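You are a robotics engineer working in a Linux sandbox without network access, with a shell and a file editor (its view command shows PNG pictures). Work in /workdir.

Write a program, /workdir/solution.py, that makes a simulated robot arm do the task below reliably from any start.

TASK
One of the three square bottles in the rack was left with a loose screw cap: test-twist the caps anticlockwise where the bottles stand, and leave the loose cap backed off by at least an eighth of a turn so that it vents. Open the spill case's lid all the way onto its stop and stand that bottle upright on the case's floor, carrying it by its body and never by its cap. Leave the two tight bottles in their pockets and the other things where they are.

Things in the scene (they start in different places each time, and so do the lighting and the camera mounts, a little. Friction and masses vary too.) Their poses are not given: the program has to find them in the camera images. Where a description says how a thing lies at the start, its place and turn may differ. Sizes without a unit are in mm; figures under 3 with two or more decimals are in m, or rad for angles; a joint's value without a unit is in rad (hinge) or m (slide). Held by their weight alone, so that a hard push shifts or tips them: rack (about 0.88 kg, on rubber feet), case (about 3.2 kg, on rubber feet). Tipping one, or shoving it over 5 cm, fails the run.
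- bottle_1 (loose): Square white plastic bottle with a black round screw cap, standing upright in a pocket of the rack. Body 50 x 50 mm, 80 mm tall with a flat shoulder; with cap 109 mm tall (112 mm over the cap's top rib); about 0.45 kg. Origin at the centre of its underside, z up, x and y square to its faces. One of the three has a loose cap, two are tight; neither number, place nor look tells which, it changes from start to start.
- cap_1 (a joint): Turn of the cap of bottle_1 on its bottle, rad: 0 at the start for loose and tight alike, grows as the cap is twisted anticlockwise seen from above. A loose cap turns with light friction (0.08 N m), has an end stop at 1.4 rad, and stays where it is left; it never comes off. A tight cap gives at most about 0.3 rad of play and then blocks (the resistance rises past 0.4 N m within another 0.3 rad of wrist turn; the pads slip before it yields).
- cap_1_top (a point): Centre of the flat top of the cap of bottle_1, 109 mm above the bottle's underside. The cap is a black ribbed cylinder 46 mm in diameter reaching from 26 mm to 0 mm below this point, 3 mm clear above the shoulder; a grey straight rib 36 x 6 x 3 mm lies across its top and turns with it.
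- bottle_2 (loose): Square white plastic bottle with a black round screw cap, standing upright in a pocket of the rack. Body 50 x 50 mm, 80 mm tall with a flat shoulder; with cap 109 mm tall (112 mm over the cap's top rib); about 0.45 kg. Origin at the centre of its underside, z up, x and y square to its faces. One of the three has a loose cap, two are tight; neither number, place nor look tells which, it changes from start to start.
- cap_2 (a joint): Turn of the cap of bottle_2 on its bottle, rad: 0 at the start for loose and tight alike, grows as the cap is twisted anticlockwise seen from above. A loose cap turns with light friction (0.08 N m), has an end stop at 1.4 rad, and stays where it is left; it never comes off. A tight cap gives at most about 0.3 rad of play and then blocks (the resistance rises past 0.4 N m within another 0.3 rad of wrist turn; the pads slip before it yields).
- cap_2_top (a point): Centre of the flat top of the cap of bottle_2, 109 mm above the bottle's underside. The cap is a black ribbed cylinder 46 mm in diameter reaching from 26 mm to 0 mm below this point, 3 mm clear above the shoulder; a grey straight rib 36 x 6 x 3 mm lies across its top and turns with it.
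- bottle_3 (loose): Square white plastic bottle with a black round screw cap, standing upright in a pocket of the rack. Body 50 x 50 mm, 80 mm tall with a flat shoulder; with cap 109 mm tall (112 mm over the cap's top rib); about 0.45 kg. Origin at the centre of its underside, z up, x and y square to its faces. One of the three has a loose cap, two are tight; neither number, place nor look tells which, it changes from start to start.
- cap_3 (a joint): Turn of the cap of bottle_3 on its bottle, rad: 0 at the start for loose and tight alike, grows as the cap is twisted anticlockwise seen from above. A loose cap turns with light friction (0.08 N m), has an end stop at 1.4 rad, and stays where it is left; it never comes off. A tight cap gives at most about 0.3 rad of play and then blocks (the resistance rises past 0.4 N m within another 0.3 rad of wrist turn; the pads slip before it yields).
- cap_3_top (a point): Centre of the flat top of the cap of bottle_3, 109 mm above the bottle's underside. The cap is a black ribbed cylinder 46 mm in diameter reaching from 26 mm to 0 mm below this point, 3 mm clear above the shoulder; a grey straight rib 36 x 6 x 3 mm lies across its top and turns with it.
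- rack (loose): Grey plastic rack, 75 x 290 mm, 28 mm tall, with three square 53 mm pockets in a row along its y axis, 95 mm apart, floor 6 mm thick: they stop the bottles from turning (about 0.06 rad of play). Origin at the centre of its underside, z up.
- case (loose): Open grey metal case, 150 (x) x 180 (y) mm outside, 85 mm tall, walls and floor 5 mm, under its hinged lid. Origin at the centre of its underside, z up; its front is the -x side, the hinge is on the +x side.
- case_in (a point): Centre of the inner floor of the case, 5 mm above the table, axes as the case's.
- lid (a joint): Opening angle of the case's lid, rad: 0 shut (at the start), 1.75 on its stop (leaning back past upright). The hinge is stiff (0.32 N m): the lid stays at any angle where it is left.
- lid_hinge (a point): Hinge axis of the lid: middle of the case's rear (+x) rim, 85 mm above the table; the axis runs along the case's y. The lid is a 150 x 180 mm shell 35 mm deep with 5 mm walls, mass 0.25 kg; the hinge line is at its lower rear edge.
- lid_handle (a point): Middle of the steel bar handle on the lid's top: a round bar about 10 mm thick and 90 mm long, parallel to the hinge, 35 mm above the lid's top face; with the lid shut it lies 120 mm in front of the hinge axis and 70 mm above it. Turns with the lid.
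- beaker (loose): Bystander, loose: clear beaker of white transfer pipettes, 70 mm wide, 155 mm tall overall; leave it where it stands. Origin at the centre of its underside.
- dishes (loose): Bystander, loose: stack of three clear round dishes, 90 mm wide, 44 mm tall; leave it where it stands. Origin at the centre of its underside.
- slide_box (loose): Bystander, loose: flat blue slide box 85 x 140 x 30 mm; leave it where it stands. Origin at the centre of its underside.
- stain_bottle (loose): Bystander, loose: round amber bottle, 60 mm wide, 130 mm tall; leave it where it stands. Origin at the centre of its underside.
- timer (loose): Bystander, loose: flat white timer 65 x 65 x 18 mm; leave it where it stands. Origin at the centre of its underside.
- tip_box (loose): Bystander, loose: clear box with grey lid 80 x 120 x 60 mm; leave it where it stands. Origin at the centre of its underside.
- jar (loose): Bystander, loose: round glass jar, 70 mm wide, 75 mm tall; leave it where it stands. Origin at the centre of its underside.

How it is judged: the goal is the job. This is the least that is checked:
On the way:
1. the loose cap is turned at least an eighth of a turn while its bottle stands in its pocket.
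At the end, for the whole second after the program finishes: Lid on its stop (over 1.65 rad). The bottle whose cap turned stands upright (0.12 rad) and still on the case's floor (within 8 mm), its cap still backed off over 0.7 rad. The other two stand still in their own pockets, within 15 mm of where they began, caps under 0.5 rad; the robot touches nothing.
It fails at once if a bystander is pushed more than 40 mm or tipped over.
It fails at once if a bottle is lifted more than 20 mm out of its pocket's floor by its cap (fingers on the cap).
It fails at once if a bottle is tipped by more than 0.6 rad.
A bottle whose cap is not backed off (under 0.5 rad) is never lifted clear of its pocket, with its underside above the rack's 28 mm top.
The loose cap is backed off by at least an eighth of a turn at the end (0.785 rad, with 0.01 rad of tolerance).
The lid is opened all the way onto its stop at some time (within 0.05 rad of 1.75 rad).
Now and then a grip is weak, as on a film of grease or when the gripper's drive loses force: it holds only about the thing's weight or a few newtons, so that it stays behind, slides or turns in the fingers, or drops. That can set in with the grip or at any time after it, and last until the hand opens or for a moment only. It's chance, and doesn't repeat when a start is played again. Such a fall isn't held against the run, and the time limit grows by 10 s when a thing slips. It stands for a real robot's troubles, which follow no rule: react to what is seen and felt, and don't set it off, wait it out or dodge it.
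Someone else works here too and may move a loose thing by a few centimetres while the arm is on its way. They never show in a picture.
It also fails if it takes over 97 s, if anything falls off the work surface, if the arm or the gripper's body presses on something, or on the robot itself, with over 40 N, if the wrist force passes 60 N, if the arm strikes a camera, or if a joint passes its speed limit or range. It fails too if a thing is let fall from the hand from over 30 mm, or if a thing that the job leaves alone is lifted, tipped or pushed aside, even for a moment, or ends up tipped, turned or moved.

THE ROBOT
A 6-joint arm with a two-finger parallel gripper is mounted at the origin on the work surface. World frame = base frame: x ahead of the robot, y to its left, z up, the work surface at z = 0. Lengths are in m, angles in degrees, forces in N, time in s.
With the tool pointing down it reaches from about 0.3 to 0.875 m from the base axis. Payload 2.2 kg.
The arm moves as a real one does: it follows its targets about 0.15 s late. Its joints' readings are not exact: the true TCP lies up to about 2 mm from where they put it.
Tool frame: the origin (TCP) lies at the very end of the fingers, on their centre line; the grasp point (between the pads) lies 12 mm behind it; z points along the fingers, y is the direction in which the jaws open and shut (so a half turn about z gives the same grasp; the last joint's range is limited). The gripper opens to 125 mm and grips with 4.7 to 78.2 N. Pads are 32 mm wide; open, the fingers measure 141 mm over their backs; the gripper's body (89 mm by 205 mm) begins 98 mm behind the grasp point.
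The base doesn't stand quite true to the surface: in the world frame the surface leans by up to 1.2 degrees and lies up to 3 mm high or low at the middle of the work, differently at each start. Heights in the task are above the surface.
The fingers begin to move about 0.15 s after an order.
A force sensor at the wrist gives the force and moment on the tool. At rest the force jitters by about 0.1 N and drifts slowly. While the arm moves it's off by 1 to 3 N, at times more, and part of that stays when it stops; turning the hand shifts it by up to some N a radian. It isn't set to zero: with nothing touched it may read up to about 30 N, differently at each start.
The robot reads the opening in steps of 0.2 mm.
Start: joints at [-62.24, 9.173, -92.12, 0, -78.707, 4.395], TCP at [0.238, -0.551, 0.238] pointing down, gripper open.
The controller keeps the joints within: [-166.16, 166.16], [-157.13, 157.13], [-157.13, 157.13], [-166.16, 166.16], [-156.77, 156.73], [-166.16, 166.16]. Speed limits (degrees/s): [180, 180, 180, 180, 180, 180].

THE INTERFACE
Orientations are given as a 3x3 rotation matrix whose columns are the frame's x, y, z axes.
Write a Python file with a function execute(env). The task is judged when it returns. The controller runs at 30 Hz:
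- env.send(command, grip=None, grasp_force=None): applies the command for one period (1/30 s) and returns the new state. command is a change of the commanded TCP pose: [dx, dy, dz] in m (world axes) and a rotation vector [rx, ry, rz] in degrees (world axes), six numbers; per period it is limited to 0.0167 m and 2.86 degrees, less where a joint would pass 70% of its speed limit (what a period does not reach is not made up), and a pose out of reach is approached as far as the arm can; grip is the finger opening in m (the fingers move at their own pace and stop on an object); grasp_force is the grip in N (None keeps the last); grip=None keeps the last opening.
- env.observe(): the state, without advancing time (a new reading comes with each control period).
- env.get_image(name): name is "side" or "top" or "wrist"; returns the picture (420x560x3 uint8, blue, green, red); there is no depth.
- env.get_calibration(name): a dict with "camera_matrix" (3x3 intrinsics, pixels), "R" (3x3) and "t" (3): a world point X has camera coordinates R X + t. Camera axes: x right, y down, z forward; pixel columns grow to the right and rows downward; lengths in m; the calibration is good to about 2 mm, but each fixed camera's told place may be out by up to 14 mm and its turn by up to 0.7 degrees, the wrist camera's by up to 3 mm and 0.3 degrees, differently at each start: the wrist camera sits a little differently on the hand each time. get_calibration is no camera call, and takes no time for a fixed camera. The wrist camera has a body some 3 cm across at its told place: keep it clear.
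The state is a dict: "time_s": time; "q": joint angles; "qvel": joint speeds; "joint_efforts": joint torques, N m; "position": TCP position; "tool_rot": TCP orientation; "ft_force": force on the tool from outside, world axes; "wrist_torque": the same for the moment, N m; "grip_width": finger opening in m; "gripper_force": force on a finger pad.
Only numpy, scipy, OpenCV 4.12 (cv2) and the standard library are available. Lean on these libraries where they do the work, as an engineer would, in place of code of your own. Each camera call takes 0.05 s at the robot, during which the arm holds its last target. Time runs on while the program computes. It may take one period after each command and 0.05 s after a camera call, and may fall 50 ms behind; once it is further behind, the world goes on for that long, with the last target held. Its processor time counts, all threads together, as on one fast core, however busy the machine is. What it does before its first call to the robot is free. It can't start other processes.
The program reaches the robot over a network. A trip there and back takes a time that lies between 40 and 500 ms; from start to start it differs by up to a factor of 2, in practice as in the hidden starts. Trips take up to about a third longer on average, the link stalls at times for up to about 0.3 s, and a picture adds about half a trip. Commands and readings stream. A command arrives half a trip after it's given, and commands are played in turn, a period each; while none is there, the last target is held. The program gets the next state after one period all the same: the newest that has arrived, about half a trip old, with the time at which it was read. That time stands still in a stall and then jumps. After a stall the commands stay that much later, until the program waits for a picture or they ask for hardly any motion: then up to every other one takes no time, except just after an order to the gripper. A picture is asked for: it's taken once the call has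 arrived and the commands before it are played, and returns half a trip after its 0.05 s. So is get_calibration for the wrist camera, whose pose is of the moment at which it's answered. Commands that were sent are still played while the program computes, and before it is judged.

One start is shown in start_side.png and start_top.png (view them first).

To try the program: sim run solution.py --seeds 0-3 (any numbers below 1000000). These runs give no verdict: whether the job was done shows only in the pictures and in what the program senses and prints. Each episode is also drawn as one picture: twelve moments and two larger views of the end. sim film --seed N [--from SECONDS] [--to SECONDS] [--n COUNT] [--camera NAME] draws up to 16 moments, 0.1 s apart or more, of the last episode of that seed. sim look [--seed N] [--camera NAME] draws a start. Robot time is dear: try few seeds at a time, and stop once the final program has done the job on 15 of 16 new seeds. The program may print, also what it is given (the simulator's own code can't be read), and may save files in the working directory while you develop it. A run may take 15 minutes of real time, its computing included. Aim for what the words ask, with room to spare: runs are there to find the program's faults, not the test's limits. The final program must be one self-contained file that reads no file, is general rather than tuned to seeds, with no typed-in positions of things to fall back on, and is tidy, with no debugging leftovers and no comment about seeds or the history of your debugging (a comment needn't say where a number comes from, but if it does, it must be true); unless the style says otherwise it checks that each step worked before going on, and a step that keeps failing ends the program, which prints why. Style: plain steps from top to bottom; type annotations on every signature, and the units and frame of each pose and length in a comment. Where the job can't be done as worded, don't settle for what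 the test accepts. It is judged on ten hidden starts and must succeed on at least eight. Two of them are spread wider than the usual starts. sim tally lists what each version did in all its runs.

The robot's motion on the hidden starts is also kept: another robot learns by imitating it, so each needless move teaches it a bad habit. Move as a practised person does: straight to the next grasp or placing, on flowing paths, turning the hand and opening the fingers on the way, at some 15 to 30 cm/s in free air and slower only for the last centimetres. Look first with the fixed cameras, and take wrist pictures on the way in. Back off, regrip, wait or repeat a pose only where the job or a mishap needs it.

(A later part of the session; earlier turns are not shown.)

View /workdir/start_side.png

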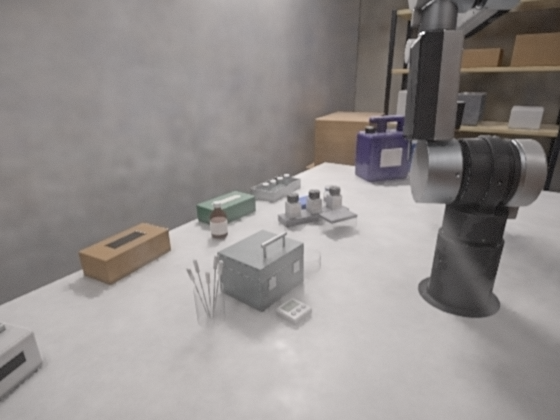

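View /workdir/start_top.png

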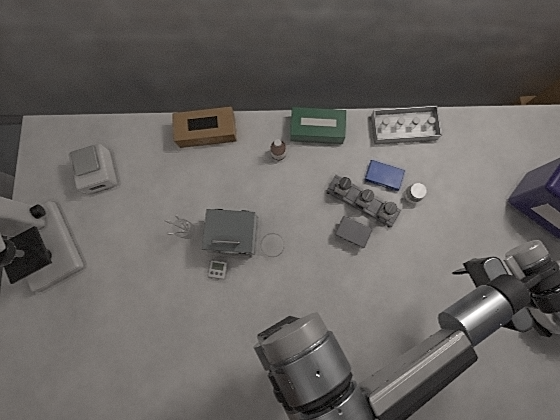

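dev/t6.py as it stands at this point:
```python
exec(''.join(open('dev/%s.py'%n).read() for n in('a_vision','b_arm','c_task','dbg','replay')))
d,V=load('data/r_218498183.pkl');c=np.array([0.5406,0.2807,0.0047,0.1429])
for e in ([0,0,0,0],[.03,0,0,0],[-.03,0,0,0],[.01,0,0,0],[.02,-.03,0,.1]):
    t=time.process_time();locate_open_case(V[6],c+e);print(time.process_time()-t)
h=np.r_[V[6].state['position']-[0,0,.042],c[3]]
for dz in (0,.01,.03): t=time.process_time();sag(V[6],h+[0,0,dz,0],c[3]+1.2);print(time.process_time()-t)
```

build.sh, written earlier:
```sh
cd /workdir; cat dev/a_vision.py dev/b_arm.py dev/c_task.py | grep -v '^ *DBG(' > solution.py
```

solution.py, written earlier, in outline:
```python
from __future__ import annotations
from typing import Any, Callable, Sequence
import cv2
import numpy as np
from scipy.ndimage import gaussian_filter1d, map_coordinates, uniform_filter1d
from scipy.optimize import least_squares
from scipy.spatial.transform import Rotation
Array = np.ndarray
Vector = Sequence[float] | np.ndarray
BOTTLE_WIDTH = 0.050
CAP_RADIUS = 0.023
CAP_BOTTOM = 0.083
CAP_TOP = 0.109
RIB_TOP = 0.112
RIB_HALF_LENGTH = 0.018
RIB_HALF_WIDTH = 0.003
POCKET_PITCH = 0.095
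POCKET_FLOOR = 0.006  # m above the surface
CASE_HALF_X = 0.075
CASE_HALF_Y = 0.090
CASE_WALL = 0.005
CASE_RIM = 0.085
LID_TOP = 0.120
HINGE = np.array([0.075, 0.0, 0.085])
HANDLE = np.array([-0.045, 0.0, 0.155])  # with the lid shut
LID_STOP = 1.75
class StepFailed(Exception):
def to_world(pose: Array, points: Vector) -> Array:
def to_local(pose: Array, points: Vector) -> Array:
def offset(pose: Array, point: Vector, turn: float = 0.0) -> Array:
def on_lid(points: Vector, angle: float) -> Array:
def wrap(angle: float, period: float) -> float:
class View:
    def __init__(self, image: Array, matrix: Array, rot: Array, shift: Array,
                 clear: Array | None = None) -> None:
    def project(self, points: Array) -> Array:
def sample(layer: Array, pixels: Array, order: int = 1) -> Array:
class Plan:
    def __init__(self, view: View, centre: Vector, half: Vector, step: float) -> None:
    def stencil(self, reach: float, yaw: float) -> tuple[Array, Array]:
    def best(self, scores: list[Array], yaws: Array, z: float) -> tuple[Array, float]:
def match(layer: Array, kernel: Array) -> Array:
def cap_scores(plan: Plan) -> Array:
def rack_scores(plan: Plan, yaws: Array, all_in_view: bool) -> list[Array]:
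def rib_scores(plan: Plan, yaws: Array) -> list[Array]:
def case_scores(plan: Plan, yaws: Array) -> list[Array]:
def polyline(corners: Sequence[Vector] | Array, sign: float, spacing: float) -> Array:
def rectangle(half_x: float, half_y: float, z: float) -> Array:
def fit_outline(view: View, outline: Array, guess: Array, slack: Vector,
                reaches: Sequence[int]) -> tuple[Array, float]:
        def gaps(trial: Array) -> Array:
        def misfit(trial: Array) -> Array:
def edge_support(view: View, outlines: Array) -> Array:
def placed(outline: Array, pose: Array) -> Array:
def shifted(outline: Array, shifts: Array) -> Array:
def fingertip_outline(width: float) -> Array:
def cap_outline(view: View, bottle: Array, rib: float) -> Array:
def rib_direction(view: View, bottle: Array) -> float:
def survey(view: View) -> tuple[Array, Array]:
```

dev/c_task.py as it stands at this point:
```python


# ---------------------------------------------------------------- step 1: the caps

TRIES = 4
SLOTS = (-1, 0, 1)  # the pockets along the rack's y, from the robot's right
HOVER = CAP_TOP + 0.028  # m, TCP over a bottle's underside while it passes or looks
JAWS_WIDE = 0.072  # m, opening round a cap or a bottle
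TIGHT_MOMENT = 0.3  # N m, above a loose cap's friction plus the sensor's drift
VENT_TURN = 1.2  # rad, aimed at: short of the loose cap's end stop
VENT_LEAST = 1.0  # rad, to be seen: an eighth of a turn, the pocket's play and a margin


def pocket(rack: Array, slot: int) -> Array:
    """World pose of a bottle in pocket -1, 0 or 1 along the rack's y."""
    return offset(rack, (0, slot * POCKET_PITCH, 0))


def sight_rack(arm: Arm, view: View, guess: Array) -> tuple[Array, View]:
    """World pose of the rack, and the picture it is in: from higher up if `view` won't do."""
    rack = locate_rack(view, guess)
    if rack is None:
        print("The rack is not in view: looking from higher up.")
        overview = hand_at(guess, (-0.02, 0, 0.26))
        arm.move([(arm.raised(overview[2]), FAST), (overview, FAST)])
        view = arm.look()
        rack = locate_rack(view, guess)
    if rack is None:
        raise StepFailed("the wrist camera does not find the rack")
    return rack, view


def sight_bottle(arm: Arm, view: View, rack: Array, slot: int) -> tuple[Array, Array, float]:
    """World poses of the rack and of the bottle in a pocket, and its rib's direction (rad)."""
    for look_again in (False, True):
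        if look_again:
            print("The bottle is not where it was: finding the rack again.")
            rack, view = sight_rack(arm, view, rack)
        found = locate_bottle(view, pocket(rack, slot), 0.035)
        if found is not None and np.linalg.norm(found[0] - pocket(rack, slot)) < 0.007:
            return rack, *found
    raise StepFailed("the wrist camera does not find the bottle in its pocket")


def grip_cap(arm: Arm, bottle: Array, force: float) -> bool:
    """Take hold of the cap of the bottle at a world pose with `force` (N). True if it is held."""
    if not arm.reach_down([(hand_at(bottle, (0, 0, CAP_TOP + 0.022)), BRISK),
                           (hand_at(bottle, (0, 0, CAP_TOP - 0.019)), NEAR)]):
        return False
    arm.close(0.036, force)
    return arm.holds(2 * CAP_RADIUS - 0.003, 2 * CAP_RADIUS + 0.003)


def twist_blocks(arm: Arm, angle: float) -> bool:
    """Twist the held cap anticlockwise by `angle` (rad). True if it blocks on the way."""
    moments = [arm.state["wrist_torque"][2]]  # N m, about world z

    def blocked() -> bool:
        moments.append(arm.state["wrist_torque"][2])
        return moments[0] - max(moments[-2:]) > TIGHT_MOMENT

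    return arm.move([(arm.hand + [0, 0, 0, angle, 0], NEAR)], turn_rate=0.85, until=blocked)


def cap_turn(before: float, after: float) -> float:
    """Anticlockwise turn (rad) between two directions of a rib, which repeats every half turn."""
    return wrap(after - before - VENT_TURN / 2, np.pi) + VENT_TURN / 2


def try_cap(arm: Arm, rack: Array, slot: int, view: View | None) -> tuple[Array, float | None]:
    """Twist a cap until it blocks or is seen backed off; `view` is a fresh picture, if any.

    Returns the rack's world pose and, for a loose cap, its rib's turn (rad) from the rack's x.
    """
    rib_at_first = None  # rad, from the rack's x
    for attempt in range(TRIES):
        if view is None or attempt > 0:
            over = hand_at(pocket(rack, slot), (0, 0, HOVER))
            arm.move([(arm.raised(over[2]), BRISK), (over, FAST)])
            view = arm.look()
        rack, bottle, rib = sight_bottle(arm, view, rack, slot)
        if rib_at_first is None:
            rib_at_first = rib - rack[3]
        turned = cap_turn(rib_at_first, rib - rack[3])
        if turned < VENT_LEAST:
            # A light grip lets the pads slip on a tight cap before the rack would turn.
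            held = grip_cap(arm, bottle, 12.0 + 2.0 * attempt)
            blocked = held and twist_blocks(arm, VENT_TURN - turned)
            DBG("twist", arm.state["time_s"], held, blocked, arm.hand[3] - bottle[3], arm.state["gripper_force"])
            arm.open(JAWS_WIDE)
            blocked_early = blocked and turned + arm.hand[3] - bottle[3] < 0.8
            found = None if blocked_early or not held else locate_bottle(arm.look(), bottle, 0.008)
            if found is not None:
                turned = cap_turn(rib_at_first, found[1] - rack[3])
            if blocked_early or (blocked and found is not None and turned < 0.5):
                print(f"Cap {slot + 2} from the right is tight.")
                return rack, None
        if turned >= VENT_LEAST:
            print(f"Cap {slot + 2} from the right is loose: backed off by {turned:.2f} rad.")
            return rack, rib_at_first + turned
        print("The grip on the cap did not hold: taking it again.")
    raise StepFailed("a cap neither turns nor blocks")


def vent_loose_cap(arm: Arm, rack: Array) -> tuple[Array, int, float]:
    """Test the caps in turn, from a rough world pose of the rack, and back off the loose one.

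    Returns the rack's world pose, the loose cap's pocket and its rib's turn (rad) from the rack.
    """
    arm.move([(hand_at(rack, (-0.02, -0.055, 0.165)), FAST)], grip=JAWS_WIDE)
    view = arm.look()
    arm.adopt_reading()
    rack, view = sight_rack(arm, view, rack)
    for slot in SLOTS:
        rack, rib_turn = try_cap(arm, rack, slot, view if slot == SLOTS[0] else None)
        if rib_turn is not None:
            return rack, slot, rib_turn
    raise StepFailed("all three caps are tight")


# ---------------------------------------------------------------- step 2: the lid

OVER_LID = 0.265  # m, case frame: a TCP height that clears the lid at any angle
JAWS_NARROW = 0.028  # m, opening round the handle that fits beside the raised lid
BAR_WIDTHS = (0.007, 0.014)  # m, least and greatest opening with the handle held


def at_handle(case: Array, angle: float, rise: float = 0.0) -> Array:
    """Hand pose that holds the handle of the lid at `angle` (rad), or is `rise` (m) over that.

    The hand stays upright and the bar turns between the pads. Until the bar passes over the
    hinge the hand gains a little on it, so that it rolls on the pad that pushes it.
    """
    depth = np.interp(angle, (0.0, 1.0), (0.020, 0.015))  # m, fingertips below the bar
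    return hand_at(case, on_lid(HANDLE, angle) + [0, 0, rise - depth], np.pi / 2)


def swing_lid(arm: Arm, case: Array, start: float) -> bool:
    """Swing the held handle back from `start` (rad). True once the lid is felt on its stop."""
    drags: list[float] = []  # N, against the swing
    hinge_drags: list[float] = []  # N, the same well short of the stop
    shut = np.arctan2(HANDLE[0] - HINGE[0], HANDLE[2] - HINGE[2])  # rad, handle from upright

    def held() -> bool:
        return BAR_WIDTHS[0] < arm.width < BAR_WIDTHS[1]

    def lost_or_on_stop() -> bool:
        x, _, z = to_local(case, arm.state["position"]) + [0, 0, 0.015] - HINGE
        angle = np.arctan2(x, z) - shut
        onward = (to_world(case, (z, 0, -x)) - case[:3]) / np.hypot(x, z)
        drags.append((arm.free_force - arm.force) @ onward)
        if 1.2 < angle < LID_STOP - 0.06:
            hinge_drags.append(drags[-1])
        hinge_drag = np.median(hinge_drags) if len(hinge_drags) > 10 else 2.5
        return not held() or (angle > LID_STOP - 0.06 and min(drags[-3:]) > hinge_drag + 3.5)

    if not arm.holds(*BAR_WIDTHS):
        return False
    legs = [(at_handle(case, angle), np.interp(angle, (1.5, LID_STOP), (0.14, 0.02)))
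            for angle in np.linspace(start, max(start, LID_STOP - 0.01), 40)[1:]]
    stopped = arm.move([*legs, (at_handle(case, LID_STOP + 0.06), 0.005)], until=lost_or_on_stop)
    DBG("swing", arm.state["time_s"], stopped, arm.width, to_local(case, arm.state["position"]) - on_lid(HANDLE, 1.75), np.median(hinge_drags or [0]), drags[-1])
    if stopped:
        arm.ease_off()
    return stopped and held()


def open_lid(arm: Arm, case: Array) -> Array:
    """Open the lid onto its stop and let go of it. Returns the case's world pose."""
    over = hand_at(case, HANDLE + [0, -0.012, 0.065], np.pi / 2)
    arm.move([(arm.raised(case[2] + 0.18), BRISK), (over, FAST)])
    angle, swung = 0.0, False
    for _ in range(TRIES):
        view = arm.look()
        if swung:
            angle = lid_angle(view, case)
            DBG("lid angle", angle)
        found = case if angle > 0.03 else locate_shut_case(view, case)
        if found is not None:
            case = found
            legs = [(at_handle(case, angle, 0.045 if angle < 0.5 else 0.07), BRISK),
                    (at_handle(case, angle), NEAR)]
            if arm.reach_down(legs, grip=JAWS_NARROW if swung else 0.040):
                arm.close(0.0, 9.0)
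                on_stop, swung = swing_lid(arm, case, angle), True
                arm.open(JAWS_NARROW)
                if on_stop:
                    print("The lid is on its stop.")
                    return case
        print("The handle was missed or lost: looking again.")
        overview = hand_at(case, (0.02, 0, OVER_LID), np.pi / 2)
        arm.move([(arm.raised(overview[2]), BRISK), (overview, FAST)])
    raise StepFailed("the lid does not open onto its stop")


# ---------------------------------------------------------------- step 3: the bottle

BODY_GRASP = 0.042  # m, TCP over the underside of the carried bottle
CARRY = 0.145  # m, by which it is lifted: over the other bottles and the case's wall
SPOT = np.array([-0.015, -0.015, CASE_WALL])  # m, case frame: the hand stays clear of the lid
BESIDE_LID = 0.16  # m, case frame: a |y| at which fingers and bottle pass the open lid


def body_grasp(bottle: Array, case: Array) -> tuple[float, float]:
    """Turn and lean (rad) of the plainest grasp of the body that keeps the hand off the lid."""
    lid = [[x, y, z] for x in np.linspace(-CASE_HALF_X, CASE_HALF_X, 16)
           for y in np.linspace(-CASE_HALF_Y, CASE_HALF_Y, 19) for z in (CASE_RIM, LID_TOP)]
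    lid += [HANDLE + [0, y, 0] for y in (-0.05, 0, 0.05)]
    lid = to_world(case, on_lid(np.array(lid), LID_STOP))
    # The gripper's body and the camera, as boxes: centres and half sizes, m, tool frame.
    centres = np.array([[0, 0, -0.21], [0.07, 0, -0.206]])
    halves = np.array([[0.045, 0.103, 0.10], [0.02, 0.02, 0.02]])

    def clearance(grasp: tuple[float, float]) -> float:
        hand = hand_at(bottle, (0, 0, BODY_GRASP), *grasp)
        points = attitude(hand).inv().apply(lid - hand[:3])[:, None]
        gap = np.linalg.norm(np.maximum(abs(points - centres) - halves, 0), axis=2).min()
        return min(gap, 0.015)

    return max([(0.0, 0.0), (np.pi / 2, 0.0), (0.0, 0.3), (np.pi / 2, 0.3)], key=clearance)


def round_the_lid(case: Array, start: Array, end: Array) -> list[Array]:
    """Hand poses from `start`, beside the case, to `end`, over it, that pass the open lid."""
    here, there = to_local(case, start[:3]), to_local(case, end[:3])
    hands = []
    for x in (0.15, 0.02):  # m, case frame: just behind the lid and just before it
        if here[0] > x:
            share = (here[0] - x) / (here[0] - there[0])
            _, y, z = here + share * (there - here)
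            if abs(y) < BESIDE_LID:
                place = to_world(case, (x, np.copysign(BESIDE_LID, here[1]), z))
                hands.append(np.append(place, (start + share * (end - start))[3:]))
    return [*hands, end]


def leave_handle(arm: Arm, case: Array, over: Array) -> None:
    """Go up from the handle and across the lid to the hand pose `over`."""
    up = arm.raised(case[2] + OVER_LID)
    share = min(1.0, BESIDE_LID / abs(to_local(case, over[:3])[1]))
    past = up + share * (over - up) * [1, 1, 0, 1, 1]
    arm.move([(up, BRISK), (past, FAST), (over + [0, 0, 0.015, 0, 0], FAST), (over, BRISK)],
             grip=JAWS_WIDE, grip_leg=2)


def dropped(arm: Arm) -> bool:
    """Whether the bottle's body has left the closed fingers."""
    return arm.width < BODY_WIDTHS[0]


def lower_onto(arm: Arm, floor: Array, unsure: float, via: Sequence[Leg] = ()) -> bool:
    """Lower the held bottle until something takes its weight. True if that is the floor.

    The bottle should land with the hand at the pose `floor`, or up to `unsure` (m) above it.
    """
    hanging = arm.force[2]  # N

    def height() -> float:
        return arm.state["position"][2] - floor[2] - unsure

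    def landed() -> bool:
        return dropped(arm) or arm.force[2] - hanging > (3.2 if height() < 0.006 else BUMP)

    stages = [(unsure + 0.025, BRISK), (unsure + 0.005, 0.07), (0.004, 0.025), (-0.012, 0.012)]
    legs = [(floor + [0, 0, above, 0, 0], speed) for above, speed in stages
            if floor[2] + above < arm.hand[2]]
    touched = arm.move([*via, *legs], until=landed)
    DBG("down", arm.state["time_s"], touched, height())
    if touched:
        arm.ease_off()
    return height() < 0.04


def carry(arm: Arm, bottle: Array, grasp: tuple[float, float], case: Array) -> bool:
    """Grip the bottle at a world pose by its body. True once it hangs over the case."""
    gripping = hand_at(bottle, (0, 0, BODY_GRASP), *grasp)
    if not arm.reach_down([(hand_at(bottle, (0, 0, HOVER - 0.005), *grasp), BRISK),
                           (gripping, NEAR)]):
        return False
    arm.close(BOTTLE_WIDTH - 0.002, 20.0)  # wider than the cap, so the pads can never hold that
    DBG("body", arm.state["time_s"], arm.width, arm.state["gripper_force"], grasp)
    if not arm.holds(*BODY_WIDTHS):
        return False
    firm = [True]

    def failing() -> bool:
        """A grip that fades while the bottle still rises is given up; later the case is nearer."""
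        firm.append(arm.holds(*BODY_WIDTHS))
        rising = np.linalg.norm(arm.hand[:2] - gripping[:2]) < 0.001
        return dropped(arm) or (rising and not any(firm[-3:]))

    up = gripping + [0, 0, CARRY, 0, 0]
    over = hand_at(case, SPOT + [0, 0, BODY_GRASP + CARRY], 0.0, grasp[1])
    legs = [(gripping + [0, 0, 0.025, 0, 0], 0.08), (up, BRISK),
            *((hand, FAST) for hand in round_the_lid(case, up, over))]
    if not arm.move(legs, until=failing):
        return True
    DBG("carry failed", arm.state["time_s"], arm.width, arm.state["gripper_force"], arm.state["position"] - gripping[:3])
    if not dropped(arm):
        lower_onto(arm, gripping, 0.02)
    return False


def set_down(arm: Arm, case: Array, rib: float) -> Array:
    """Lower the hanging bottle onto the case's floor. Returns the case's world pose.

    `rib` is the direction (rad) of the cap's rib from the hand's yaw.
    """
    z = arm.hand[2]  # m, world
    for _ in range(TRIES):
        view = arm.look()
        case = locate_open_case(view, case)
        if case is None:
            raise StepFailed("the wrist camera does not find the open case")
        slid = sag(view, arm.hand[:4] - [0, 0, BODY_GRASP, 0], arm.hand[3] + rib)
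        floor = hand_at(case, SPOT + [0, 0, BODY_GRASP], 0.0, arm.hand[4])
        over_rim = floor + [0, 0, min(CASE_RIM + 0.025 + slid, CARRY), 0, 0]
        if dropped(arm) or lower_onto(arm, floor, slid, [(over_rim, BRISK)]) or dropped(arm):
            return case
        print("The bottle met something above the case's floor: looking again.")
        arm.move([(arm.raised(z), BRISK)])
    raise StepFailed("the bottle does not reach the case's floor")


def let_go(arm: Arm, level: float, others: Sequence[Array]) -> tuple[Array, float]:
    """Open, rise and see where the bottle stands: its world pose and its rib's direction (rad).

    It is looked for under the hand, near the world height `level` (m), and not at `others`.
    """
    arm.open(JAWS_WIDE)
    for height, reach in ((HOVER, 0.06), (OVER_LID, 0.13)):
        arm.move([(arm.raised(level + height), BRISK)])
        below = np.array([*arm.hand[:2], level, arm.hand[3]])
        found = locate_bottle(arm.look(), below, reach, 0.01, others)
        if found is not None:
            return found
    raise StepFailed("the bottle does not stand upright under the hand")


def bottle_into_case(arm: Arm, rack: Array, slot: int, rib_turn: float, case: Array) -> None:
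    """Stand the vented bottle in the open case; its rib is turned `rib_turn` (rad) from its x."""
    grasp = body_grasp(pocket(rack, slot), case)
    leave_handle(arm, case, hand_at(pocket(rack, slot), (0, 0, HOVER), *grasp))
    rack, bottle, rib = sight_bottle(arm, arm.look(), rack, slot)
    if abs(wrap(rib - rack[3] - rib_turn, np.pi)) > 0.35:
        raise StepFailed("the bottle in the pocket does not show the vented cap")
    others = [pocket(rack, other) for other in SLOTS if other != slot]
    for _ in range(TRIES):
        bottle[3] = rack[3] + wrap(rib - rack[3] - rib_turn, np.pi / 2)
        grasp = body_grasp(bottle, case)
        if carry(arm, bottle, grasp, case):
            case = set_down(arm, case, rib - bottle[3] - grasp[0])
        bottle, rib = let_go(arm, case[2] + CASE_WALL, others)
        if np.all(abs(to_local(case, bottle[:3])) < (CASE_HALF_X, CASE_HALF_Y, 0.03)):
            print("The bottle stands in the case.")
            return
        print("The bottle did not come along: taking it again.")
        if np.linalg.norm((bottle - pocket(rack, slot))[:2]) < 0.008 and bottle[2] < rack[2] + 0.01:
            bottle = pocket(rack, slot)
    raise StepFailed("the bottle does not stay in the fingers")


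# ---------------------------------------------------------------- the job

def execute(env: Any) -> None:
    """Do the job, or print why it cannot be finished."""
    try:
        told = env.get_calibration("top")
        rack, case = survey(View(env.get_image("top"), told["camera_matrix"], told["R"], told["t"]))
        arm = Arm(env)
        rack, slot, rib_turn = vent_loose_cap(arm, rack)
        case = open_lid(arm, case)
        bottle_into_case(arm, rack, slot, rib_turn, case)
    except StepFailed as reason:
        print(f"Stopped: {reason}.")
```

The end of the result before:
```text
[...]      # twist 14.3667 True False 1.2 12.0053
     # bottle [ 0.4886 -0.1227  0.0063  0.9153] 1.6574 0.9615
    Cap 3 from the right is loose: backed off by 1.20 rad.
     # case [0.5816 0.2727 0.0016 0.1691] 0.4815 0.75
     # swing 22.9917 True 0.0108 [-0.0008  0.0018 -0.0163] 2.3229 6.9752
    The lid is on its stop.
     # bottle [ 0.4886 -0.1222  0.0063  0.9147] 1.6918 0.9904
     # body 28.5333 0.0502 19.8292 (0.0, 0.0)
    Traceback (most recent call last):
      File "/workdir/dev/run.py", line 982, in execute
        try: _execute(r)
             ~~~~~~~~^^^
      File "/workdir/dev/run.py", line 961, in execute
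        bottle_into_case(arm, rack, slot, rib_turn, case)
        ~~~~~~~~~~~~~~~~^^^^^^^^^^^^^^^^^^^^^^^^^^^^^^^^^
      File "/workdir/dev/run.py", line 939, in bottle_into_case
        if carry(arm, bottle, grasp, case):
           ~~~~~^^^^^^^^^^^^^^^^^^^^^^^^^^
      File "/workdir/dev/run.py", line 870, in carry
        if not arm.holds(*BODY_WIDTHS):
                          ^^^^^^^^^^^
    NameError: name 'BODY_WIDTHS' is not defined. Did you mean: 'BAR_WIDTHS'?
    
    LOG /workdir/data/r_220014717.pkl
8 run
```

```bash
cd /workdir; sed -i 's|^CARRY = 0.145|BODY_WIDTHS = (0.0487, 0.055)  # m, least and greatest opening with the body held\nCARRY = 0.145|' dev/c_task.py
cat >> dev/build.sh <<'E'
python3 - <<'P'
import dis,builtins,types,sys
sys.dont_write_bytecode=True
sys.path.insert(0,'/workdir');import solution as m
def walk(c):
    for i in dis.get_instructions(c):
        if i.opname=='LOAD_GLOBAL' and not hasattr(m,i.argval) and not hasattr(builtins,i.argval): print('UNDEFINED',i.argval);sys.exit(1)
    for k in c.co_consts:
        if isinstance(k,types.CodeType): walk(k)
walk(compile(open(m.__file__).read(),'s','exec'))
P
E
bash dev/build.sh; python3 dev/plot.py data/r_219984129.pkl 3 21; python3 - <<'E'
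import pickle,cv2,numpy as np
g=lambda f,k:pickle.load(open(f'data/r_{f}.pkl','rb'))['pics'][k][1]
ims=[g(219972782,0),g(219972782,2),g(219953437,4),g(219953437,-1),g(220014717,-2),g(219945691,2)]
cv2.imwrite('m.png',np.vstack([np.hstack(ims[:3]),np.hstack(ims[3:])]))
E
cat > dev/t6.py <<'E'
exec(''.join(open('dev/%s.py'%n).read() for n in('a_vision','b_arm','c_task','dbg','replay')))
for f in (219972782,220014717):
    d,V=load(f'data/r_{f}.pkl');c=d['cal']['top'][0][0]
    survey(View(d['pics'][0][1],c['camera_matrix'],c['R'],c['t']))
E
python3 dev/t6.py
```

View /workdir/m.png

View /workdir/m2.png

```text
 # mount [-0.0015 -0.0004  0.0016  0.0003] 1.0
 # survey [ 0.58   -0.24    0.006  -0.1571] 1.1119 [ 0.552   0.332   0.     -0.1396] 0.5977
 # mount [ 0.0028 -0.0006 -0.0008  0.0032] 1.0
 # survey [ 0.46   -0.212   0.006  -0.2618] 1.2007 [0.584  0.276  0.     0.1396] 0.6848
```

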